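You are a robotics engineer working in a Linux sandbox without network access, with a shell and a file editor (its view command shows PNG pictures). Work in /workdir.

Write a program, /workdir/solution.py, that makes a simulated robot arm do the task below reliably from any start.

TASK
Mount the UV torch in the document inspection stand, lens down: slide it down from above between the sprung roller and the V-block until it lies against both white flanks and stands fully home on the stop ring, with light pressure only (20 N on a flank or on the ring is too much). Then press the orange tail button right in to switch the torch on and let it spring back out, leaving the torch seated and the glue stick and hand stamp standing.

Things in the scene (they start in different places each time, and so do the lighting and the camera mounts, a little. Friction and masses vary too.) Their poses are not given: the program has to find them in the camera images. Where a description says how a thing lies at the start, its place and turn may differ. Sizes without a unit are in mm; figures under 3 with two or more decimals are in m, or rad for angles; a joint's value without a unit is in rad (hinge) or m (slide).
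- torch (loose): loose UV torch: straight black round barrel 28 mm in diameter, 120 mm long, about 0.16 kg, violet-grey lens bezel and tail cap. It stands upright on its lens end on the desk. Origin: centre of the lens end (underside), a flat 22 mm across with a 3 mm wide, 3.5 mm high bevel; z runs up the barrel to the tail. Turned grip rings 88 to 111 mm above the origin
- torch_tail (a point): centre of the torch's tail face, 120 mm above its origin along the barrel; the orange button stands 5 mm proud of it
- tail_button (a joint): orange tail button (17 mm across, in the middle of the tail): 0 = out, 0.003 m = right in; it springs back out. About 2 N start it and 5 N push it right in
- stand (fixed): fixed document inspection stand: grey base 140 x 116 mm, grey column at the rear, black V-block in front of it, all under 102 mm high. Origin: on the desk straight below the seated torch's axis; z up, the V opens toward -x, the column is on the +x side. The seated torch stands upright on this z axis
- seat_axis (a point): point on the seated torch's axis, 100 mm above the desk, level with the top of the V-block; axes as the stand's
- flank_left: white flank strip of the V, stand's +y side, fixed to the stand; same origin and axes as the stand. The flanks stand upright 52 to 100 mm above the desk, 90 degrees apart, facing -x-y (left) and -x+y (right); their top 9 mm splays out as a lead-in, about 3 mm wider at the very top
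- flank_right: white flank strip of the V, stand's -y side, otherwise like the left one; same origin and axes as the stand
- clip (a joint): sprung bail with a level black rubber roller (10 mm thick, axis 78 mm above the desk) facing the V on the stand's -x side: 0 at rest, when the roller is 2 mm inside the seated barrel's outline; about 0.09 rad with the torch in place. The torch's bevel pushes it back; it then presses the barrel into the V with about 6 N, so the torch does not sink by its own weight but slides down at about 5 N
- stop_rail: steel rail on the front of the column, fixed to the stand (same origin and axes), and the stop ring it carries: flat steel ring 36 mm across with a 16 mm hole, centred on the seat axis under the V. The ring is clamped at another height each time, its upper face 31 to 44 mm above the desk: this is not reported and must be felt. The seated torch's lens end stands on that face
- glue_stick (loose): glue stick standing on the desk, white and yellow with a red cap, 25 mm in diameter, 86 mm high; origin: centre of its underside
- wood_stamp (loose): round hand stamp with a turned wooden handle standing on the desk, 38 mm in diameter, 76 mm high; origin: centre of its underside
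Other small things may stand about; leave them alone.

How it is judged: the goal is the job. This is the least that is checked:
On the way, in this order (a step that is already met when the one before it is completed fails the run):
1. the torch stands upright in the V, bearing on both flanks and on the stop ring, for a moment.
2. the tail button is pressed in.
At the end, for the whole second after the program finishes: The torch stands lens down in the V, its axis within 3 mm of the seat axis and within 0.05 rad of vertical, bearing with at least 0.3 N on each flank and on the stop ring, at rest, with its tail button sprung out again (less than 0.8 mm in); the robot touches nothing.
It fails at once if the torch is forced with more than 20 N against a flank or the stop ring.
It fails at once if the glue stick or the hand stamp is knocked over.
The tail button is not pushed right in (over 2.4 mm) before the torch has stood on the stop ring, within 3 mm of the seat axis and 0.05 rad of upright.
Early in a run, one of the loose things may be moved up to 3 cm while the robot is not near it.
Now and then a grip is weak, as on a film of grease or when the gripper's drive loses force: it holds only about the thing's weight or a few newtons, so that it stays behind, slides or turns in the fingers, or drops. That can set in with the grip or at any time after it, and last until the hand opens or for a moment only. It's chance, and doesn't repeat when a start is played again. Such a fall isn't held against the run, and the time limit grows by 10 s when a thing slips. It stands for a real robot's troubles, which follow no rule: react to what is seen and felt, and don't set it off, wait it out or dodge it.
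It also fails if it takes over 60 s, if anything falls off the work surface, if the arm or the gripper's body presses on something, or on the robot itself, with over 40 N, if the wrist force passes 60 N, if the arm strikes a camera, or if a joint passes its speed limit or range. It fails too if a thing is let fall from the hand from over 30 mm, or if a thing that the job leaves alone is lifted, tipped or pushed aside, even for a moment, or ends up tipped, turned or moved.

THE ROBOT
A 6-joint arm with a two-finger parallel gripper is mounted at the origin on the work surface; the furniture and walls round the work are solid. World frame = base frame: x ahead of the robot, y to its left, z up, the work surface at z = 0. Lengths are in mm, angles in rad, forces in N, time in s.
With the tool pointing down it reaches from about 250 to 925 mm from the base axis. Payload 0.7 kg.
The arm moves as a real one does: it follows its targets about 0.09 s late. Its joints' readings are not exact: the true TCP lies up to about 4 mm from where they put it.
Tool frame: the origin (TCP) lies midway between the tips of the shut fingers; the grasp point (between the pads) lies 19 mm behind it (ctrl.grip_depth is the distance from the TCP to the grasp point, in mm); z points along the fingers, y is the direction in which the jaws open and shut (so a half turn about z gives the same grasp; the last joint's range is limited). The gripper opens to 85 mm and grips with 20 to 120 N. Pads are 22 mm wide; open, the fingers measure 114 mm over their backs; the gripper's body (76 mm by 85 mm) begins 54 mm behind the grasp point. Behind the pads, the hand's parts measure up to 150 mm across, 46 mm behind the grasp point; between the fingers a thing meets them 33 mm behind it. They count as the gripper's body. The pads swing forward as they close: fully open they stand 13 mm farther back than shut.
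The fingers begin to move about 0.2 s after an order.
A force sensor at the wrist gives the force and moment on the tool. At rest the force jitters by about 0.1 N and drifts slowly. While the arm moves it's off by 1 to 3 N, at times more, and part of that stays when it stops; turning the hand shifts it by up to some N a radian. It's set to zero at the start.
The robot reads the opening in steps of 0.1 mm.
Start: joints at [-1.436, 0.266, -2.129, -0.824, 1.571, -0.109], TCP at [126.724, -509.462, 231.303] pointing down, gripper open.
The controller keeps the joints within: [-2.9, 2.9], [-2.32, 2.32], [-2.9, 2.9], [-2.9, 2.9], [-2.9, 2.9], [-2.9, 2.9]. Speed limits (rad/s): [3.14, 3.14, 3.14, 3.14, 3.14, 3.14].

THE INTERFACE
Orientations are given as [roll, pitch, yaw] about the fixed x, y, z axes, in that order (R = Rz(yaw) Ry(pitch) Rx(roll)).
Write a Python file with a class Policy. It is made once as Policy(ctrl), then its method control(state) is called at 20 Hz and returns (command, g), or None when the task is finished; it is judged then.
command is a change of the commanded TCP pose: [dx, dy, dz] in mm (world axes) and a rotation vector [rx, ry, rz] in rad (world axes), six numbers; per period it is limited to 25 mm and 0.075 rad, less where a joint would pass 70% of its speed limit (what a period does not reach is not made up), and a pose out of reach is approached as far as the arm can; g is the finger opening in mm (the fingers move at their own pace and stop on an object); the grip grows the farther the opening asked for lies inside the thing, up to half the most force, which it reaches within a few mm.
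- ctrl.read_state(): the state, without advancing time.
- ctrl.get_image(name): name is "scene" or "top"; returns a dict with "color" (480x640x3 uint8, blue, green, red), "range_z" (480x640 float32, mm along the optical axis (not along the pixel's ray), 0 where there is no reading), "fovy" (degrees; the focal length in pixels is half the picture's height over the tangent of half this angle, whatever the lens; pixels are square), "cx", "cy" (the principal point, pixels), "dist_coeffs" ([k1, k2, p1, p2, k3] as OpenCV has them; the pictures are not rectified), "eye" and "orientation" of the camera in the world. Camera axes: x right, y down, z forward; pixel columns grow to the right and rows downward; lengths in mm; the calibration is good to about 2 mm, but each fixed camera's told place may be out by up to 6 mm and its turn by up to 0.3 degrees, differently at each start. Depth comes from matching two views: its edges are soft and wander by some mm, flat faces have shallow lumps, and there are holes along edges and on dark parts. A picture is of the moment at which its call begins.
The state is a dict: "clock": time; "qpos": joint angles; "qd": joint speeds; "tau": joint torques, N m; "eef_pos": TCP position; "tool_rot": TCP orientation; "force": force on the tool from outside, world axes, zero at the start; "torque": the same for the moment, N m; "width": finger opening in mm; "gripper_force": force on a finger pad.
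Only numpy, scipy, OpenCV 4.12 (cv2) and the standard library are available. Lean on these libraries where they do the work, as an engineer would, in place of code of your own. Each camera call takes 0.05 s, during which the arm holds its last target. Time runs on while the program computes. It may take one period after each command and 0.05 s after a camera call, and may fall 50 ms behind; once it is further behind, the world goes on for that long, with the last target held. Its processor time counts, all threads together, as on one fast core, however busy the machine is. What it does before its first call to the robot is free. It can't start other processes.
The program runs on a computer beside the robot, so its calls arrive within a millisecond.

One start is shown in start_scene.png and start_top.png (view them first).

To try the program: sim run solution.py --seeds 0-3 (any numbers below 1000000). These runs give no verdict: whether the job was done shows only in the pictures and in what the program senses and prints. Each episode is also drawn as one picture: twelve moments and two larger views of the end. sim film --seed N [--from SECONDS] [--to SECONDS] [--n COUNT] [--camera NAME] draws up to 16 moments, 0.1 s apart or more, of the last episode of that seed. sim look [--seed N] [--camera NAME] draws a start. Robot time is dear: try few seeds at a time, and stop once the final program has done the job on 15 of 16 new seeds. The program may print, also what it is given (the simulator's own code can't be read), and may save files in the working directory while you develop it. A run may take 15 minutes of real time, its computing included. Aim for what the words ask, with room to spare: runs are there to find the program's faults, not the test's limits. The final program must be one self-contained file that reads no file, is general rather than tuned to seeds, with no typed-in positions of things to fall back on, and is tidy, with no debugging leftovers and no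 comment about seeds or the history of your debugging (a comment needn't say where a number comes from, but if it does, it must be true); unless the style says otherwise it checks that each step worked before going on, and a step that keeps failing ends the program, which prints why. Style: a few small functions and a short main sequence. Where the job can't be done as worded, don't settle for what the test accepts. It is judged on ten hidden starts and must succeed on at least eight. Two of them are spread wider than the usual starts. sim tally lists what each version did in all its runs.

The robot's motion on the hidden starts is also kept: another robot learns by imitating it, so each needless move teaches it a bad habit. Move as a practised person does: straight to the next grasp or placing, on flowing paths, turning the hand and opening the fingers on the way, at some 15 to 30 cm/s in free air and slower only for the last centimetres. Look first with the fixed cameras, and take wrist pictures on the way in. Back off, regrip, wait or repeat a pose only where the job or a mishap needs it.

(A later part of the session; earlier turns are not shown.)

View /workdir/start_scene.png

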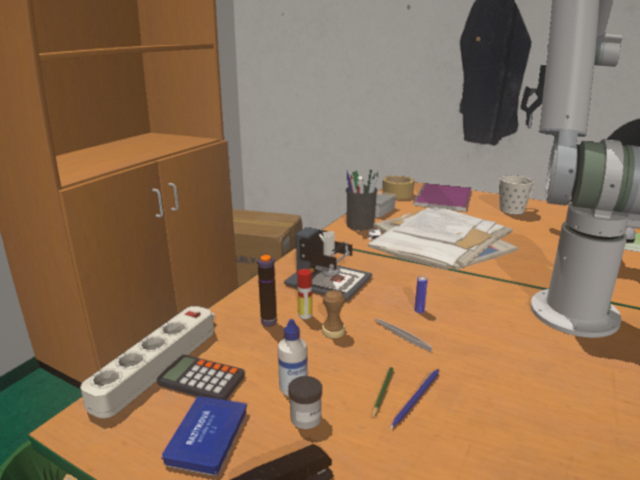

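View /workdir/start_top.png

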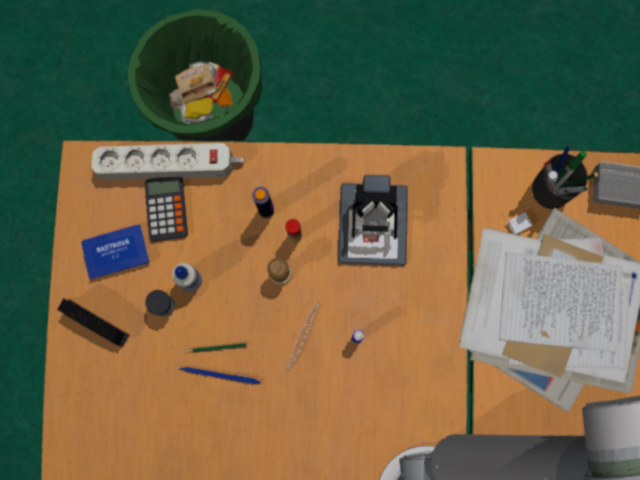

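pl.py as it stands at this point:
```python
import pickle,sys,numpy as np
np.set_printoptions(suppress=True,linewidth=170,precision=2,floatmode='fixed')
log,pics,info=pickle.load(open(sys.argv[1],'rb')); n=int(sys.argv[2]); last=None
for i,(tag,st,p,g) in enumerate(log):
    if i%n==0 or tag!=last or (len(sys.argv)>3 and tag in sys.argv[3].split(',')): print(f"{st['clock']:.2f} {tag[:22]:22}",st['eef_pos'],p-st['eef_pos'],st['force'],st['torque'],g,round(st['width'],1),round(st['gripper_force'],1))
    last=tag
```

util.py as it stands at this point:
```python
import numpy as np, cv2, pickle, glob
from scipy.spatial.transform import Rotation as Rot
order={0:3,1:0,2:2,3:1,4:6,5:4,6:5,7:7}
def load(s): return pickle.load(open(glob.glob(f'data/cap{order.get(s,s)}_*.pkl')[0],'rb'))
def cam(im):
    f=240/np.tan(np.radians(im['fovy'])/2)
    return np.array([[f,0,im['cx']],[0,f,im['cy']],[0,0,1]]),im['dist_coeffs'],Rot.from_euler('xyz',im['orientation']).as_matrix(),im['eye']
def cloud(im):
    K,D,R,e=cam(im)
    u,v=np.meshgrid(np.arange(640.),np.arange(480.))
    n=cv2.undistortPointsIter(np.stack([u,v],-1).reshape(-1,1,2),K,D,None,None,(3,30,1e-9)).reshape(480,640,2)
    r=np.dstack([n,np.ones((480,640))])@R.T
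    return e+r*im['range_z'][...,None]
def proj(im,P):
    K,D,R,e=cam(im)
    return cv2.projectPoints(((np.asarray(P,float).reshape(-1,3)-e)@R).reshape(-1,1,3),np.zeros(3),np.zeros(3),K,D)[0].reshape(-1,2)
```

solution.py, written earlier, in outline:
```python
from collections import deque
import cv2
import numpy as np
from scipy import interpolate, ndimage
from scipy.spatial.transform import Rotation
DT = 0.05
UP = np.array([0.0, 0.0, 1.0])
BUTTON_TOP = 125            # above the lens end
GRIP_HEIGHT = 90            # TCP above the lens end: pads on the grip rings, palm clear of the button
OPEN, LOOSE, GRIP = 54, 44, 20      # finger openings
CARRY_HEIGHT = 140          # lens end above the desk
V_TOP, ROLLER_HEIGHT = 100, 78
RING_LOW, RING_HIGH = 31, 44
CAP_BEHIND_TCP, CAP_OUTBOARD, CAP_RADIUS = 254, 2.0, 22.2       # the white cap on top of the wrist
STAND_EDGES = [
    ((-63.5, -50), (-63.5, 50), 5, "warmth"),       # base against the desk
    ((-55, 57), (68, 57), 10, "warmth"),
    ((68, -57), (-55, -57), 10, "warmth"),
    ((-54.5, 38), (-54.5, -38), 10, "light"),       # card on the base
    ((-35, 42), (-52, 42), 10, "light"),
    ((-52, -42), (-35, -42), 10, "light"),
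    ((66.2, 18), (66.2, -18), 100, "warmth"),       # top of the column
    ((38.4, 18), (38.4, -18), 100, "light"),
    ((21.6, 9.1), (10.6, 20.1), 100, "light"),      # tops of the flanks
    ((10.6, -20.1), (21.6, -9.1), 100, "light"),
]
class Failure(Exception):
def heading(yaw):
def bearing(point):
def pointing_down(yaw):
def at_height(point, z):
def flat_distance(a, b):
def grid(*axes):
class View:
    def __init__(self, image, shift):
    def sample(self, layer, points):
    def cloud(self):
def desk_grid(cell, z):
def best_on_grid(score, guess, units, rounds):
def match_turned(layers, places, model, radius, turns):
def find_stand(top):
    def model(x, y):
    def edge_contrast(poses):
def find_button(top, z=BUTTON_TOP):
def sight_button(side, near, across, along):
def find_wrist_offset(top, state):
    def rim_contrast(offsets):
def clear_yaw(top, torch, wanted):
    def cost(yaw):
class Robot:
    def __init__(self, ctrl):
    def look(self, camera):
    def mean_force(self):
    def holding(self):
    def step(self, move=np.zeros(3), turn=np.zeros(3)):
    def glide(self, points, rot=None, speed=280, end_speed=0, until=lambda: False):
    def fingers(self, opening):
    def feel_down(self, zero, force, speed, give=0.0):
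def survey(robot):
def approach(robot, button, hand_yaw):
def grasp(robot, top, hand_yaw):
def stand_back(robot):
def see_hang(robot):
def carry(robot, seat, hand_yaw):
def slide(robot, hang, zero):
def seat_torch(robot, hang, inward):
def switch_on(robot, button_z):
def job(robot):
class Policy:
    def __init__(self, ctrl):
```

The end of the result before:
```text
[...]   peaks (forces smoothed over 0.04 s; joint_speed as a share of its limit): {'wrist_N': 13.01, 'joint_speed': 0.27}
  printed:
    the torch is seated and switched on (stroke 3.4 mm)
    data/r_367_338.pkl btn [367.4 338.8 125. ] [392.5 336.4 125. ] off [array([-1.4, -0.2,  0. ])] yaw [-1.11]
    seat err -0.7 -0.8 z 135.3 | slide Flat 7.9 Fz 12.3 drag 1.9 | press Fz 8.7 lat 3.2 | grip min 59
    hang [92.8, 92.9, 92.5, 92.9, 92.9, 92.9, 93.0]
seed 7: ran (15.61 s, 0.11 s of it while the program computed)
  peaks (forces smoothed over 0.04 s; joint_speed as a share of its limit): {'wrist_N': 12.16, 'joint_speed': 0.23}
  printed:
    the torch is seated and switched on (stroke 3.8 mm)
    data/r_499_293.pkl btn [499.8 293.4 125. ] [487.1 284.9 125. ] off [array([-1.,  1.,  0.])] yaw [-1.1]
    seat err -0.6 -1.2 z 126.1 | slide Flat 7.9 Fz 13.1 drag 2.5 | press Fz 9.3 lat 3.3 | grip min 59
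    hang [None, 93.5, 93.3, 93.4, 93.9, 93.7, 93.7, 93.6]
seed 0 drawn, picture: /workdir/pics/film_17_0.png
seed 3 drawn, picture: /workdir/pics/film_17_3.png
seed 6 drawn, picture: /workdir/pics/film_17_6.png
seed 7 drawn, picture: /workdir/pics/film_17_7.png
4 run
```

```bash
cd /workdir; python3 pl.py data/r_563_77.pkl 1 | awk '$1>2.2 && $1<6.8' | cut -c1-135; echo; python3 pl.py data/r_367_338.pkl 1 | awk '$1>6.5' | awk '$1<8.7||$1>9.9'| cut -c1-135; cat > v11.py <<'E'
from util import *; import sys
from solution import *
np.set_printoptions(suppress=True,precision=2)
row=[]
for f,ks in (('443_235',(3,4,5,8,9)),('499_293',(4,5)),('563_77',(3,))):
    log,pics,info=pickle.load(open(f'data/r_{f}.pkl','rb'))
    for k in ks:
        _,n,st,im=pics[k]; p=st['eef_pos']; c=proj(im,p)[0].astype(int)
        crop=im['color'][c[1]-50:c[1]+70,c[0]-20:c[0]+20]; w=View(im,0).warmth; 
        big=cv2.resize(crop,None,fx=6,fy=6,interpolation=0); row.append(big)
        cr=crop[15:50].astype(float); ww=(cr[...,2]-cr[...,0])/(cr[...,2]+cr[...,0]+20); i=np.unravel_index(ww.argmax(),ww.shape); print(f,k,cr[i],ww.max())
cv2.imwrite('pics/z.png',np.hstack(row))
E
python3 v11.py
```

View /workdir/pics/z.png

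View /workdir/pics/film_17_3.png

```text
2.22 approach/glide         [ 430.58 -131.35  224.06] [23.86 30.74 -5.25] [-0.10 -0.27  0.24] [ 0.00 -0.00 -0.01] 54 54.0 0.0
2.27 approach/glide         [ 438.37 -119.89  222.87] [23.74 30.88 -5.66] [ 0.89  0.09 -0.16] [ 0.01 -0.01 -0.01] 54 54.0 0.0
2.32 approach/glide         [ 446.12 -108.40  221.56] [23.60 31.01 -6.12] [ 0.69 -0.44 -0.47] [ 0.01 -0.01 -0.01] 54 54.0 0.0
2.37 approach/glide         [453.81 -96.88 220.11] [23.45 31.13 -6.62] [0.44 0.63 0.07] [ 0.01 -0.00 -0.00] 54 54.0 0.0
2.42 approach/glide         [461.44 -85.35 218.52] [23.29 31.23 -7.18] [-0.52 -0.71  1.50] [-0.00 -0.00  0.00] 54 54.0 0.0
2.47 approach/glide         [469.02 -73.80 216.77] [23.12 31.32 -7.81] [-0.45 -0.13  0.14] [ 0.01 -0.00  0.00] 54 54.0 0.0
2.52 approach/glide         [476.54 -62.23 214.83] [22.92 31.39 -8.52] [-0.95 -0.30  0.15] [-0.00  0.01 -0.01] 54 54.0 0.0
2.57 grasp/glide            [483.99 -50.66 212.68] [22.20 29.61 -8.01] [-0.88 -0.21 -0.35] [ 0.01 -0.01 -0.01] 54 54.0 0.0
2.67 grasp/glide            [495.42 -32.05 208.25] [17.98 20.53 -4.65] [ 0.22  0.71 -1.87] [ 0.03 -0.00 -0.01] 54 54.0 0.0
2.72 grasp/glide            [499.74 -25.77 206.99] [21.07 23.65 -4.29] [-0.56 -0.48 -0.78] [-0.03  0.06  0.01] 54 54.0 0.0
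2.77 grasp/glide            [506.17 -18.00 206.37] [22.19 25.16 -4.61] [-0.52 -0.88 -0.65] [-0.01  0.05  0.01] 54 54.0 0.0
2.82 grasp/glide            [513.90  -9.23 206.04] [22.09 25.58 -5.39] [-0.17 -0.01  0.03] [-0.00  0.01  0.01] 54 54.0 0.0
2.87 grasp/glide            [521.53  -0.02 205.31] [22.15 25.48 -6.04] [ 0.14 -0.38 -0.57] [ 0.00  0.01 -0.01] 54 54.0 0.0
2.92 grasp/glide            [529.09   9.26 204.31] [22.29 25.22 -6.85] [-0.49  0.15 -0.87] [0.00 0.00 0.00] 54 54.0 0.0
2.97 grasp/glide            [536.75  18.47 203.16] [22.30 24.91 -8.13] [ 0.23 -0.55 -0.82] [ 0.01  0.01 -0.01] 54 54.0 0.0
3.02 grasp/glide            [544.49  27.58 201.74] [ 22.02  24.35 -10.01] [-0.41 -0.46 -0.25] [0.02 0.01 0.01] 54 54.0 0.0
3.07 grasp/glide            [552.25  36.56 199.87] [ 20.79  22.80 -12.39] [-0.84 -0.83  0.65] [0.01 0.01 0.00] 54 54.0 0.0
3.12 grasp/glide            [559.91  45.32 197.35] [ 18.46  20.07 -15.29] [-1.13  0.64  0.02] [ 0.03  0.00 -0.00] 54 54.0 0.0
3.17 grasp/glide            [566.89  53.48 193.81] [ 15.12  16.02 -18.39] [0.12 0.75 0.18] [ 0.03 -0.04 -0.00] 54 54.0 0.0
3.22 grasp/glide            [572.38  60.57 188.74] [ 11.26  10.75 -20.48] [ 0.16 -0.38  0.35] [ 0.04 -0.02 -0.01] 54 54.0 0.0
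3.27 grasp/glide            [577.06  66.13 182.89] [  6.74   5.36 -17.89] [0.67 0.80 0.05] [ 0.07 -0.04  0.00] 54 54.0 0.0
3.32 grasp/glide            [580.10  69.73 176.24] [  3.88   1.96 -16.25] [ 1.24  0.17 -0.03] [ 0.07 -0.07 -0.01] 54 54.0 0.0
3.42 grasp/glide            [581.89  71.56 166.66] [  2.08   0.12 -13.45] [-0.46  0.28 -0.69] [0.01 0.01 0.01] 54 54.0 0.0
3.47 grasp/glide            [583.56  71.56 164.81] [  0.28  -0.03 -19.09] [-0.66  0.08  0.21] [0.01 0.02 0.01] 54 54.0 0.0
3.52 grasp/glide            [585.97  71.60 161.91] [ -2.16  -0.10 -23.69] [-0.03  0.16  1.27] [ 0.01 -0.01  0.01] 54 54.0 0.0
3.57 grasp/glide            [587.07  71.63 156.31] [ -3.27  -0.13 -25.59] [-0.58  0.29  1.15] [-0.01 -0.01 -0.00] 54 54.0 0.0
3.62 grasp/glide            [586.94  71.62 148.83] [ -3.14  -0.13 -25.61] [-0.04 -0.05 -0.16] [ 0.01  0.00 -0.00] 54 54.0 0.0
3.67 grasp/glide            [586.63  71.61 140.89] [ -2.83  -0.12 -25.17] [-0.08 -0.06  0.18] [ 0.02  0.01 -0.00] 54 54.0 0.0
3.72 grasp/glide            [586.50  71.61 133.08] [ -2.70  -0.12 -24.53] [ 0.12 -0.20  0.16] [ 0.00 -0.00 -0.00] 54 54.0 0.0
3.77 grasp/glide            [586.49  71.61 125.43] [ -2.69  -0.12 -22.97] [0.31 0.17 0.46] [ 0.00 -0.00 -0.00] 54 54.0 0.0
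3.82 grasp/glide            [586.46  71.61 117.95] [ -2.67  -0.12 -20.49] [0.97 0.28 0.06] [0.01 0.00 0.01] 54 54.0 0.0
3.87 grasp/glide            [586.33  71.61 110.94] [ -2.53  -0.12 -17.34] [-0.37  0.43 -0.61] [0.01 0.01 0.01] 54 54.0 0.0
3.92 grasp/glide            [586.17  71.60 104.83] [ -2.37  -0.11 -13.91] [0.40 0.52 0.02] [ 0.01 -0.01 -0.00] 54 54.0 0.0
3.97 grasp/glide            [585.88  71.59  99.68] [-2.08 -0.11 -9.68] [-0.13  0.02 -0.13] [ 0.01 -0.01  0.01] 54 54.0 0.0
4.02 grasp/fingers          [585.41  71.58  95.53] [-1.61 -0.09 -5.53] [ 0.37 -0.38 -0.60] [ 0.01  0.00 -0.00] 20 54.0 0.0
4.07 grasp/fingers          [584.89  71.51  92.74] [-1.09 -0.02 -2.74] [ 0.02 -0.36 -0.63] [ 0.01 -0.01  0.00] 20 54.0 0.0
4.12 grasp/fingers          [584.57  71.50  91.48] [-0.77 -0.01 -1.48] [-0.21 -0.12 -0.42] [ 0.00  0.02 -0.01] 20 54.0 0.0
4.17 grasp/fingers          [584.53  71.50  91.29] [-0.73 -0.02 -1.29] [-0.21 -0.01 -0.06] [0.02 0.01 0.01] 20 54.0 0.0
4.22 grasp/fingers          [584.58  71.50  91.35] [-0.78 -0.01 -1.35] [-0.09 -0.02 -0.10] [-0.01  0.01 -0.00] 20 54.0 0.0
4.27 grasp/fingers          [584.51  71.50  91.31] [-0.71 -0.01 -1.31] [ 0.15  0.18 -0.17] [ 0.00 -0.01 -0.00] 20 48.1 0.0
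4.32 grasp/fingers          [584.39  71.50  91.24] [-0.59 -0.01 -1.24] [-0.05 -0.13 -0.12] [ 0.01 -0.00 -0.01] 20 40.7 0.0
4.37 grasp/fingers          [584.28  71.50  91.18] [-0.49 -0.01 -1.18] [-0.22 -0.09 -0.09] [ 0.01 -0.00  0.00] 20 33.3 0.0
4.42 grasp/fingers          [584.47  71.44  91.37] [-0.68  0.05 -1.37] [0.35 0.23 5.27] [-0.04  0.18  0.00] 20 26.5 61.2
4.47 carry/glide            [584.50  71.44  91.37] [-0.70  0.05  0.38] [-1.14  0.13  3.75] [-0.05  0.32 -0.01] 20 26.5 59.5
4.52 carry/glide            [584.50  71.43  91.37] [-0.70  0.06  3.88] [-1.30 -0.09  3.31] [-0.05  0.29 -0.00] 20 26.5 59.5
4.57 carry/glide            [584.49  71.43  91.37] [-0.69  0.06  9.13] [-0.90  0.02  4.46] [-0.03  0.22  0.01] 20 26.5 59.5
4.62 carry/glide            [583.53  71.40  91.43] [ 0.26  0.09 16.07] [ 0.88  0.00 -1.83] [ 0.00 -0.14  0.00] 20 26.5 59.0
4.67 carry/glide            [581.45  71.35  92.83] [ 2.33  0.13 23.42] [-0.19  0.10 -3.29] [ 0.01  0.04 -0.00] 20 27.2 23.9
4.72 carry/glide            [579.95  71.31  97.30] [ 3.79  0.14 29.45] [ 0.01  0.57 -2.33] [ 0.03 -0.03 -0.00] 20 27.5 11.0
4.77 carry/glide            [579.03  71.29 104.24] [ 4.61  0.11 34.76] [-0.94  0.18 -2.39] [ 0.03 -0.03  0.01] 20 27.5 8.1
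4.82 carry/glide            [579.00  71.28 113.44] [ 4.44 -0.00 38.06] [-0.58  0.44 -1.87] [ 0.02 -0.00 -0.01] 20 27.5 4.9
4.87 carry/glide            [579.21  71.29 124.46] [ 3.87 -0.22 39.53] [-0.12  0.60 -1.33] [-0.02 -0.03 -0.01] 20 25.3 0.0
4.92 stand_back/fingers     [579.49  71.30 136.79] [ 3.58 -0.22 27.20] [-0.20  0.48 -1.26] [ 0.02 -0.01 -0.01] 54 20.3 0.0
4.97 stand_back/fingers     [579.86  71.32 149.49] [ 3.22 -0.24 14.50] [-0.69  0.06  0.63] [ 0.01  0.02 -0.01] 54 20.0 0.0
5.02 stand_back/fingers     [581.14  71.35 159.08] [ 1.94 -0.28  4.91] [0.42 0.05 1.80] [ 0.01 -0.01  0.00] 54 20.0 0.0
5.07 stand_back/fingers     [581.66  71.36 162.78] [ 1.42 -0.28  1.21] [ 0.53 -0.32  1.29] [ 0.01 -0.01 -0.00] 54 20.0 0.0
5.12 stand_back/fingers     [581.28  71.34 162.82] [ 1.79 -0.27  1.17] [ 0.37 -0.21 -0.52] [ 0.01 -0.02 -0.01] 54 20.0 0.0
5.17 stand_back/fingers     [581.01  71.33 162.60] [ 2.07 -0.26  1.39] [-0.14 -0.04 -0.75] [ 0.01 -0.00  0.01] 54 25.9 0.0
5.22 stand_back/fingers     [581.25  71.34 162.79] [ 1.83 -0.27  1.20] [-0.33 -0.11 -0.46] [ 0.01  0.00 -0.00] 54 33.3 0.0
5.27 stand_back/fingers     [581.64  71.36 163.07] [ 1.44 -0.28  0.92] [ 0.10 -0.02 -0.51] [ 0.01 -0.00 -0.00] 54 40.7 0.0
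5.32 stand_back/fingers     [581.96  71.36 163.31] [ 1.11 -0.29  0.68] [-0.15 -0.16 -0.03] [ 0.02 -0.01  0.00] 54 48.2 0.0
5.37 stand_back/glide       [582.21  71.37 163.49] [ 0.87 -0.33  2.25] [ 0.02  0.14 -0.09] [ 0.00 -0.01  0.01] 54 53.6 0.0
5.42 stand_back/glide       [582.36  71.37 163.60] [ 0.70 -0.63  5.63] [-0.17 -0.03 -0.24] [0.01 0.00 0.00] 54 54.0 0.0
5.47 stand_back/glide       [582.23  71.36 163.64] [ 0.78 -1.66 10.73] [-0.15  0.14 -0.98] [0.01 0.00 0.01] 54 54.0 0.0
5.52 stand_back/glide       [581.87  71.36 164.95] [ 0.99 -4.15 15.95] [-0.26  0.26 -1.42] [ 0.02 -0.01  0.00] 54 54.0 0.0
5.57 stand_back/glide       [581.71  71.19 168.51] [ 0.90 -8.68 19.74] [ 0.30  0.47 -1.04] [ 0.05 -0.01 -0.00] 54 54.0 0.0
5.62 stand_back/glide       [581.81  69.89 174.26] [  0.41 -14.74  21.44] [ 0.07  0.81 -0.96] [ 0.08 -0.01 -0.01] 54 54.0 0.0
5.67 stand_back/glide       [581.95  66.86 181.41] [ -0.27 -21.75  21.26] [-0.24  0.94  0.02] [ 0.07 -0.01 -0.01] 54 54.0 0.0
5.72 stand_back/glide       [581.94  61.60 189.12] [ -0.93 -29.02  19.74] [-0.54  1.99  0.78] [ 0.08 -0.01 -0.00] 54 54.0 0.0
5.77 stand_back/glide       [581.77  53.75 196.78] [ -1.47 -34.30  16.89] [-0.32  1.18  0.35] [ 0.08 -0.01  0.00] 54 54.0 0.0
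5.82 stand_back/glide       [581.44  43.32 203.91] [ -1.87 -37.32  13.57] [ 0.35  0.63 -0.30] [0.07 0.01 0.00] 54 54.0 0.0
5.87 stand_back/glide       [581.01  31.03 210.06] [ -2.17 -38.67  10.45] [-0.21  1.43  0.33] [0.05 0.00 0.00] 54 54.0 0.0
5.92 stand_back/glide       [580.45  17.78 214.99] [ -2.35 -39.19   7.95] [-1.48  0.92  0.16] [ 0.02 -0.01  0.00] 54 54.0 0.0
5.97 stand_back/glide       [579.76   4.12 218.77] [ -2.40 -39.37   6.11] [-0.11  0.98  0.40] [ 0.02  0.01 -0.01] 54 54.0 0.0
6.02 stand_back/glide       [579.01  -9.70 221.68] [ -2.40 -39.45   4.75] [-0.43 -0.26 -0.58] [ 0.01  0.00 -0.00] 54 54.0 0.0
6.07 stand_back/glide       [578.25 -23.59 223.94] [ -2.33 -38.47   3.61] [-0.24 -0.64  0.17] [ 0.00 -0.01  0.00] 54 54.0 0.0
6.12 stand_back/glide       [577.50 -37.48 225.73] [ -2.22 -36.47   2.64] [ 0.33 -0.93  0.14] [ 0.01 -0.01 -0.00] 54 54.0 0.0
6.17 stand_back/glide       [576.78 -51.01 227.12] [ -2.09 -33.81   1.83] [-0.41 -0.88  0.07] [-0.02  0.00  0.00] 54 54.0 0.0
6.22 stand_back/glide       [576.10 -63.75 228.15] [ -1.93 -30.89   1.20] [-1.23 -0.30 -0.05] [-0.02  0.01  0.01] 54 54.0 0.0
6.27 stand_back/glide       [575.43 -75.49 228.93] [ -1.73 -27.92   0.69] [-0.66  0.63 -0.45] [-0.01 -0.01 -0.01] 54 54.0 0.0
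6.32 stand_back/glide       [574.82 -86.17 229.82] [ -1.54 -24.94  -0.02] [-0.74 -0.04 -0.64] [-0.02  0.01  0.01] 54 54.0 0.0
6.37 stand_back/glide       [574.32 -95.79 230.81] [ -1.40 -21.96  -0.91] [-0.36  0.38 -0.54] [-0.02 -0.00 -0.00] 54 54.0 0.0
6.42 stand_back/glide       [ 573.90 -104.36  231.83] [ -1.27 -18.94  -1.87] [ 0.24  0.05 -0.74] [-0.02 -0.00 -0.01] 54 54.0 0.0
6.47 stand_back/glide       [ 573.52 -111.97  232.84] [ -1.14 -15.77  -2.85] [-0.04 -0.64 -0.43] [-0.03  0.01 -0.00] 54 54.0 0.0
6.52 stand_back/glide       [ 573.24 -118.56  233.56] [ -1.03 -12.48  -3.56] [-0.82 -0.59 -0.19] [-0.03  0.01  0.01] 54 54.0 0.0
6.57 stand_back/glide       [ 572.94 -124.03  233.59] [-0.84 -9.07 -3.59] [-0.25  0.00  0.20] [-0.02 -0.00 -0.00] 54 54.0 0.0
6.62 stand_back/glide       [ 572.62 -128.32  233.14] [-0.52 -4.85 -3.14] [ 0.03 -0.06  0.20] [-0.03  0.00  0.00] 54 54.0 0.0
6.67 grasp/glide            [ 572.35 -131.37  232.53] [-0.23  0.00 -2.76] [ 0.05 -0.18 -0.17] [-0.03  0.00 -0.01] 54 54.0 0.0
6.77 grasp/glide            [ 572.13 -133.30  231.51] [ 0.03  5.48 -2.17] [-0.07 -0.01 -0.30] [-0.02  0.01 -0.00] 54 54.0 0.0

6.55 carry/glide            [455.49 161.41 227.49] [ 13.48 -33.74   2.05] [-0.71 -0.48 -1.54] [ 0.02 -0.02 -0.01] 20 26.5 59.1
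6.60 carry/glide            [459.49 149.65 227.49] [ 13.53 -33.05   1.22] [-0.59 -0.84 -2.34] [ 0.02 -0.01 -0.00] 20 26.5 59.1
6.65 carry/glide            [463.21 137.88 227.53] [ 13.48 -31.30  -0.24] [-1.37 -0.10 -2.64] [ 0.01 -0.01 -0.01] 20 26.5 59.1
6.70 carry/glide            [466.84 126.42 227.70] [ 13.11 -28.75  -2.55] [-0.63  0.57 -2.08] [-0.01 -0.01  0.00] 20 26.5 59.1
6.75 carry/glide            [470.28 115.68 227.11] [ 12.47 -25.63  -4.93] [-0.29  0.56 -1.85] [-0.04  0.01 -0.00] 20 26.5 59.1
6.80 carry/glide            [473.54 105.94 225.63] [ 11.46 -22.02  -7.31] [-0.12 -0.21 -0.72] [-0.04  0.02 -0.00] 20 26.5 59.1
6.85 carry/glide            [476.84  97.40 223.54] [ 10.30 -19.32  -8.99] [-0.61 -0.10 -1.09] [-0.04  0.02  0.00] 20 26.5 59.1
6.95 carry/glide            [482.17  85.96 218.84] [  6.41 -11.81  -8.63] [-0.77  0.33 -1.47] [-0.01  0.03 -0.01] 20 26.5 59.0
7.00 carry/glide            [484.53  82.33 217.14] [  3.80  -7.51 -11.96] [-1.46  0.31 -1.29] [ 0.03  0.06 -0.01] 20 26.5 59.0
7.05 carry/glide            [487.59  78.39 214.89] [  0.57  -3.10 -13.67] [-0.29 -0.17 -0.49] [-0.08 -0.04 -0.01] 20 26.5 59.0
7.10 carry/glide            [489.19  76.01 210.94] [ -1.07  -0.60 -12.52] [-0.22 -0.40 -0.96] [-0.07 -0.06 -0.00] 20 26.5 59.1
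7.15 carry/glide            [489.04  75.42 206.00] [-0.92 -0.01 -8.21] [-0.24 -0.33 -1.76] [-0.03 -0.00 -0.01] 20 26.5 59.0
7.20 carry                  [488.40  75.40 201.60] [-0.28  0.01 -4.82] [-0.22  0.01 -2.73] [0.01 0.03 0.00] 20 26.5 59.1
7.25 carry                  [487.90  75.38 198.75] [ 0.21  0.03 -2.97] [-0.74  0.26 -2.83] [ 0.02  0.04 -0.01] 20 26.5 59.1
7.30 carry                  [487.93  75.38 197.48] [ 0.18  0.03 -2.70] [-0.60  0.25 -1.52] [ 0.01  0.02 -0.01] 20 26.5 59.1
7.35 seat_torch/slide/feel_ [488.21  75.39 196.87] [-0.11  0.02 -3.18] [-0.71  0.28 -1.49] [ 0.02  0.01 -0.01] 20 26.5 59.1
7.40 seat_torch/slide/feel_ [488.38  75.40 196.23] [-0.26  0.03 -3.64] [-0.26  0.26 -1.24] [ 0.03  0.01 -0.00] 20 26.5 59.1
7.45 seat_torch/slide/feel_ [488.40  75.40 195.36] [-0.29  0.03 -3.87] [-0.62  0.27 -1.47] [0.01 0.01 0.01] 20 26.5 59.1
7.50 seat_torch/slide/feel_ [488.35  75.40 194.30] [-0.25  0.03 -3.91] [-0.62 -0.07 -1.91] [0.00 0.02 0.02] 20 26.5 59.1
7.55 seat_torch/slide/feel_ [488.29  75.40 193.13] [-0.18  0.02 -3.85] [-0.52 -0.12 -1.91] [0.01 0.01 0.00] 20 26.5 59.1
7.60 seat_torch/slide/feel_ [488.23  75.40 191.94] [-0.13  0.01 -3.76] [-0.57 -0.08 -1.85] [-0.00  0.01  0.01] 20 26.5 59.1
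7.65 seat_torch/slide/feel_ [488.19  75.39 190.77] [-0.09  0.02 -3.68] [-0.47  0.21 -1.79] [ 0.02  0.02 -0.00] 20 26.5 59.1
7.70 seat_torch/slide/feel_ [488.17  75.39 189.60] [-0.05  0.04 -3.61] [-0.38  0.43 -1.35] [ 0.02  0.02 -0.01] 20 26.5 59.1
7.75 seat_torch/slide/feel_ [488.15  75.39 188.45] [-0.03  0.04 -3.57] [-0.28  0.13 -1.64] [ 0.02  0.01 -0.00] 20 26.5 59.1
7.80 seat_torch/slide/feel_ [488.14  75.39 187.32] [-0.03  0.04 -3.53] [-0.66  0.11 -1.52] [0.01 0.01 0.01] 20 26.5 59.1
7.85 seat_torch/slide/feel_ [488.14  75.38 186.19] [-0.03  0.07 -3.51] [-0.58  0.63 -1.49] [ 0.04  0.02 -0.01] 20 26.5 59.1
7.95 seat_torch/slide/feel_ [488.05  75.06 184.25] [ 0.05  0.39 -2.67] [-0.64 -0.06 -1.55] [ 0.00  0.02 -0.01] 20 26.5 59.1
8.00 seat_torch/slide/feel_ [488.16  74.99 183.69] [-0.05  0.45 -3.20] [-0.40 -0.04 -1.62] [ 0.01  0.01 -0.00] 20 26.5 59.1
8.05 seat_torch/slide/feel_ [488.28  74.96 182.94] [-0.18  0.47 -3.55] [-0.69 -0.18 -1.30] [-0.08  0.06 -0.01] 20 26.5 59.1
8.10 seat_torch/slide/feel_ [488.17  74.89 181.87] [-0.20  0.47 -3.58] [-2.98 -1.37  1.03] [-0.32  0.63  0.00] 20 26.5 59.2
8.15 seat_torch/slide/feel_ [487.84  74.79 180.60] [-0.09  0.46 -3.41] [-5.10 -1.98  3.52] [-0.54  1.19  0.01] 20 26.5 59.3
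8.20 seat_torch/slide/feel_ [487.82  74.69 179.69] [-0.44  0.41 -2.51] [-7.94 -2.92 10.84] [-0.74  1.97  0.01] 20 26.5 60.1
8.25 seat_torch/slide/feel_ [487.67  74.61 178.79] [-0.52  0.43 -2.72] [-5.03 -1.14 -1.60] [-0.48  1.36  0.00] 20 26.5 59.4
8.30 seat_torch/slide/feel_ [486.85  74.53 177.41] [ 0.20  0.46 -2.44] [-2.47 -0.96 -1.90] [-0.27  0.47 -0.00] 20 26.5 59.5
8.35 seat_torch/slide/feel_ [486.81  74.48 176.72] [ 0.12  0.44 -2.84] [-2.79 -1.20 -0.69] [-0.33  0.63 -0.00] 20 26.5 59.5
8.40 seat_torch/slide/feel_ [486.77  74.45 175.86] [ 0.06  0.42 -3.09] [-2.63 -0.81 -0.95] [-0.31  0.62  0.00] 20 26.5 59.5
8.50 seat_torch/slide/feel_ [486.72  74.43 174.17] [ 0.01  0.41 -2.50] [-2.43 -0.62 -1.31] [-0.26  0.52  0.01] 20 26.5 59.5
8.55 seat_torch/slide/feel_ [486.73  74.43 173.57] [-0.12  0.36 -3.00] [-2.94 -1.07 -0.74] [-0.30  0.66  0.00] 20 26.5 59.5
8.60 seat_torch/slide/feel_ [486.68  74.43 172.75] [-0.20  0.31 -3.28] [-2.93 -0.80 -0.84] [-0.29  0.63 -0.00] 20 26.5 59.5
8.65 seat_torch/slide/feel_ [486.63  74.46 171.76] [-0.23  0.23 -3.39] [-2.41 -0.85 -0.79] [-0.31  0.57 -0.01] 20 26.5 59.5
9.95 seat_torch/slide/feel_ [486.33  74.26 139.37] [ 0.19  0.44 -2.33] [ 0.83  0.69 -0.57] [ 0.15 -0.35  0.00] 20 26.5 60.0
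10.00 seat_torch/slide/feel_ [486.36  74.27 138.12] [ 0.25  0.48 -1.44] [ 1.19  1.15 -0.53] [ 0.18 -0.39 -0.02] 20 26.5 60.0
10.05 seat_torch/slide/feel_ [486.40  74.27 137.44] [ 0.28  0.53 -1.11] [1.02 1.11 0.06] [ 0.19 -0.29  0.00] 20 26.5 60.0
10.10 seat_torch/slide/feel_ [486.42  74.27 137.07] [ 0.30  0.59 -1.08] [0.35 1.22 0.37] [ 0.16 -0.18 -0.00] 20 26.5 60.0
10.15 seat_torch/slide/feel_ [486.45  74.24 136.80] [ 0.30  0.67 -1.16] [0.15 1.19 0.43] [ 0.19 -0.09 -0.01] 20 26.5 60.0
10.20 seat_torch/slide/feel_ [486.48  74.23 136.51] [ 0.29  0.74 -1.23] [-0.28  1.12  0.51] [ 0.18 -0.02  0.01] 20 26.5 60.0
10.25 seat_torch/slide/feel_ [486.50  74.21 136.20] [ 0.26  0.81 -1.27] [-0.62  1.24  0.53] [0.21 0.03 0.01] 20 26.5 60.0
10.30 seat_torch/slide/feel_ [486.52  74.21 135.87] [ 0.23  0.86 -1.28] [-0.65  1.12  0.54] [ 0.21  0.08 -0.01] 20 26.5 60.0
10.40 seat_torch/slide/feel_ [486.60  74.20 135.35] [ 0.06  0.93 -1.11] [-2.54  1.42  3.31] [0.22 0.43 0.01] 20 26.5 60.2
10.45 seat_torch/slide/feel_ [486.68  74.21 135.32] [-0.22  1.01 -1.07] [-4.16  1.65  6.05] [0.21 0.85 0.01] 20 26.5 60.4
10.50 seat_torch/slide/feel_ [486.74  74.22 135.29] [-0.52  1.08 -0.54] [-5.55  1.73  9.21] [0.22 1.21 0.01] 20 26.5 60.7
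10.55 seat_torch/slide/feel_ [486.72  74.22 135.29] [-0.72  1.17 -0.11] [-4.90  1.79  8.85] [0.23 1.08 0.02] 20 26.5 60.7
10.60 switch_on/fingers      [486.69  74.22 135.28] [-0.70  1.16 -0.10] [-4.31  1.87  9.04] [0.25 0.93 0.04] 44 26.5 60.7
10.65 switch_on/fingers      [486.69  74.22 135.28] [-0.69  1.16 -0.10] [-4.04  1.81  8.92] [0.27 0.89 0.03] 44 26.5 60.7
10.70 switch_on/fingers      [486.69  74.22 135.28] [-0.69  1.16 -0.10] [-4.09  2.03  9.16] [0.26 0.89 0.04] 44 26.5 60.7
10.75 switch_on/fingers      [486.69  74.22 135.28] [-0.69  1.16 -0.10] [-4.21  1.77  9.05] [0.27 0.90 0.03] 44 26.5 60.7
10.80 switch_on/fingers      [486.69  74.22 135.28] [-0.69  1.16 -0.10] [-4.28  1.95  9.14] [0.27 0.88 0.04] 44 26.5 60.7
10.85 switch_on/fingers      [486.47  74.00 135.12] [-0.48  1.39  0.06] [-0.56  0.27  0.92] [0.03 0.02 0.01] 44 32.4 0.0
10.90 switch_on/fingers      [486.40  73.98 135.07] [-0.41  1.40  0.12] [-0.52 -0.12  0.41] [0.01 0.01 0.01] 44 39.7 0.0
10.95 switch_on/glide        [486.40  73.99 135.06] [-0.38  1.36  1.87] [-0.80  0.12  0.07] [ 0.00  0.03 -0.01] 44 43.8 0.0
11.00 switch_on/glide        [486.39  73.98 135.06] [-0.33  1.29  5.37] [-0.59 -0.02  0.52] [ 0.01  0.02 -0.01] 44 44.0 0.0
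11.05 switch_on/glide        [485.68  73.96 134.69] [ 0.44  1.21 10.99] [-0.71  0.10 -0.00] [ 0.02  0.01 -0.01] 44 44.0 0.0
11.10 switch_on/glide        [484.04  73.90 135.17] [ 2.17  1.12 17.50] [-0.50  0.20 -0.54] [ 0.01 -0.01  0.01] 44 44.0 0.0
11.15 switch_on/glide        [482.27  73.84 137.80] [ 4.03  1.03 22.38] [-0.16  0.31 -1.02] [ 0.03  0.03 -0.01] 44 44.0 0.0
11.20 switch_on/glide        [481.82  73.82 143.11] [ 4.58  0.89 24.56] [ 0.17 -0.03 -0.75] [0.01 0.02 0.00] 0 44.0 0.0
11.25 switch_on/glide        [482.17  73.84 150.21] [ 4.31  0.73 24.36] [-0.54 -0.10 -0.53] [ 0.01  0.01 -0.00] 0 44.0 0.0
11.30 switch_on/glide        [482.65  73.85 157.99] [ 3.91  0.59 22.40] [-0.93 -0.29 -0.06] [ 0.02 -0.01  0.01] 0 44.0 0.0
11.35 switch_on/glide        [483.07  73.87 165.65] [ 3.55  0.48 19.45] [-0.43  0.52  0.24] [ 0.01  0.00 -0.01] 0 44.0 0.0
11.40 switch_on/glide        [483.41  73.88 172.62] [ 3.25  0.39 16.06] [-0.72  0.45  0.56] [-0.00 -0.00 -0.00] 0 44.0 0.0
11.45 switch_on/glide        [483.66  73.89 178.49] [ 3.03  0.34 12.56] [-0.56  0.27  0.41] [ 0.01  0.01 -0.00] 0 38.0 0.0
11.50 switch_on/glide        [483.80  73.89 183.12] [2.90 0.32 8.38] [-0.52  0.11  0.40] [ 0.02  0.01 -0.00] 0 30.8 0.0
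11.55 switch_on/glide        [484.07  73.90 186.65] [2.63 0.31 2.66] [-0.56  0.17  0.70] [0.01 0.02 0.00] 0 23.2 0.0
11.60 switch_on/glide        [484.70  73.93 189.02] [ 1.99  0.29 -2.72] [-0.65 -0.01  0.72] [ 0.01  0.01 -0.01] 0 15.7 0.0
11.65 switch_on/glide        [485.04  73.93 189.46] [ 1.65  0.28 -6.16] [-0.79 -0.20 -0.76] [-0.01  0.03 -0.00] 0 8.1 0.0
11.70 switch_on/glide        [485.83  73.97 189.46] [ 0.86  0.25 -9.15] [-0.37  0.26  0.26] [0.02 0.04 0.00] 0 1.0 0.0
11.75 switch_on/glide        [487.79  74.04 188.78] [ -1.10   0.18 -11.48] [0.06 0.07 1.01] [0.02 0.00 0.00] 0 0.0 0.0
11.80 switch_on/glide        [488.86  74.07 186.49] [ -2.17   0.15 -10.99] [0.16 0.08 1.00] [ 0.01 -0.01  0.00] 0 0.0 0.0
11.85 switch_on              [488.59  74.06 182.87] [-1.90  0.15 -8.07] [0.34 0.04 0.51] [0.01 0.01 0.00] 0 0.0 0.0
11.90 switch_on              [487.86  74.04 179.28] [-1.16  0.18 -5.18] [-0.86 -0.01  0.03] [0.00 0.01 0.00] 0 0.0 0.0
11.95 switch_on              [487.27  74.01 176.78] [-0.58  0.20 -3.38] [-0.51 -0.31 -0.45] [ 0.01  0.02 -0.00] 0 0.0 0.0
12.00 switch_on              [487.08  74.01 175.44] [-0.39  0.21 -2.74] [-0.85 -0.02  0.02] [ 0.01  0.02 -0.01] 0 0.0 0.0
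12.05 switch_on              [487.11  74.01 174.69] [-0.41  0.21 -2.69] [-0.63  0.27  0.17] [ 0.00  0.01 -0.01] 0 0.0 0.0
12.10 switch_on              [487.13  74.01 174.07] [-0.43  0.21 -2.77] [-0.74  0.18  0.17] [ 0.02  0.02 -0.00] 0 0.0 0.0
12.15 switch_on              [487.09  74.01 173.41] [-0.39  0.21 -2.81] [-0.38  0.05  0.25] [0.01 0.02 0.00] 0 0.0 0.0
12.20 switch_on              [487.02  74.01 172.68] [-0.32  0.21 -2.78] [-0.55  0.12  0.24] [-0.00  0.02 -0.00] 0 0.0 0.0
12.25 switch_on              [486.95  74.00 171.92] [-0.26  0.21 -2.72] [-0.51 -0.18  0.10] [0.00 0.02 0.01] 0 0.0 0.0
12.30 switch_on              [486.89  74.00 171.15] [-0.20  0.22 -2.66] [-0.37  0.10  0.39] [ 0.00  0.02 -0.00] 0 0.0 0.0
12.35 switch_on              [487.00  74.00 170.54] [-0.31  0.22 -2.29] [-1.21 -0.43  2.68] [-0.01  0.18  0.00] 0 -0.0 1.1
12.40 switch_on              [487.07  74.02 169.95] [-0.38  0.20 -1.95] [-1.82 -0.13  3.28] [-0.04  0.23  0.00] 0 -0.0 1.4
12.45 switch_on              [487.07  74.03 169.44] [-0.37  0.19 -1.69] [-1.71 -0.34  3.52] [-0.07  0.23 -0.01] 0 -0.0 1.7
12.50 switch_on              [487.08  74.04 169.12] [-0.39  0.18 -1.62] [-1.58 -0.35  4.00] [-0.08  0.23  0.01] 0 0.0 1.8
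12.55 switch_on              [487.09  74.05 168.87] [-0.39  0.17 -1.62] [-1.46 -0.55  4.33] [-0.09  0.25 -0.00] 0 0.0 1.9
12.60 switch_on              [487.09  74.05 168.64] [-0.39  0.16 -1.64] [-1.56 -0.72  4.47] [-0.10  0.24  0.01] 0 0.0 2.1
12.65 switch_on              [487.08  74.06 168.39] [-0.39  0.16 -1.65] [-1.65 -0.81  4.82] [-0.12  0.25  0.01] 0 0.0 2.2
12.70 switch_on              [487.08  74.06 168.14] [-0.39  0.15 -1.64] [-1.73 -0.76  4.75] [-0.13  0.24 -0.00] 0 0.0 2.3
12.75 switch_on              [487.08  74.07 167.87] [-0.39  0.15 -1.63] [-1.68 -0.78  5.01] [-0.15  0.23 -0.00] 0 0.0 2.4
12.80 switch_on/glide        [487.25  74.10 167.78] [-0.00  0.20  0.39] [-2.86 -0.68  7.89] [-0.14  0.45 -0.00] 0 0.0 3.9
12.85 switch_on/glide        [487.38  74.12 167.77] [0.89 0.34 4.00] [-2.96 -0.84  8.71] [-0.13  0.51 -0.01] 0 0.0 4.3
12.90 switch_on/glide        [487.34  74.12 167.75] [2.44 0.57 9.31] [-2.43 -0.47  9.68] [-0.12  0.40 -0.00] 0 0.0 4.7
12.95 switch_on/glide        [486.78  74.09 167.85] [ 4.99  0.90 16.18] [ 0.52 -0.39  4.79] [-0.06 -0.18  0.01] 0 -0.0 2.5
13.00 switch_on/glide        [486.28  74.12 169.45] [ 7.55  1.18 21.78] [ 0.41 -0.35  2.22] [-0.00 -0.28  0.00] 0 0.0 1.7
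13.05 switch_on/glide        [486.71  74.15 173.38] [ 8.89  1.43 24.05] [-0.02 -0.14 -1.44] [-0.00  0.00 -0.00] 0 0.0 0.0
13.10 switch_on/glide        [488.12  74.20 179.22] [ 8.95  1.60 23.36] [-0.79 -0.04 -0.13] [0.01 0.03 0.00] 0 0.0 0.0
13.15 switch_on/glide        [490.43  74.28 186.10] [ 7.81  1.69 20.57] [ 0.17  0.91 -0.11] [ 0.01 -0.01  0.00] 0 0.0 0.0
13.20 switch_on/glide        [492.61  74.36 192.49] [ 6.47  1.75 17.14] [-0.35  0.78  0.04] [ 0.02 -0.01 -0.01] 0 0.0 0.0
13.25 switch_on/glide        [494.29  74.42 197.73] [ 5.25  1.76 13.52] [-0.66 -0.11 -0.51] [0.01 0.00 0.00] 0 0.0 0.0
13.30                        [495.53  74.46 201.73] [4.02 1.71 9.52] [-0.56 -0.36 -0.20] [ 0.00 -0.01 -0.00] 0 0.0 0.0
443_235 3 [42. 44. 48.] 0.05454545454545454
443_235 4 [ 28.  73. 141.] 0.5978835978835979
443_235 5 [ 32.  75. 145.] 0.5736040609137056
443_235 8 [ 29.  71. 138.] 0.5828877005347594
443_235 9 [ 30.  75. 143.] 0.5854922279792746
499_293 4 [ 27.  67. 126.] 0.5722543352601156
499_293 5 [ 19.  64. 128.] 0.6526946107784432
563_77 3 [56. 59. 61.] 0.0364963503649635
```

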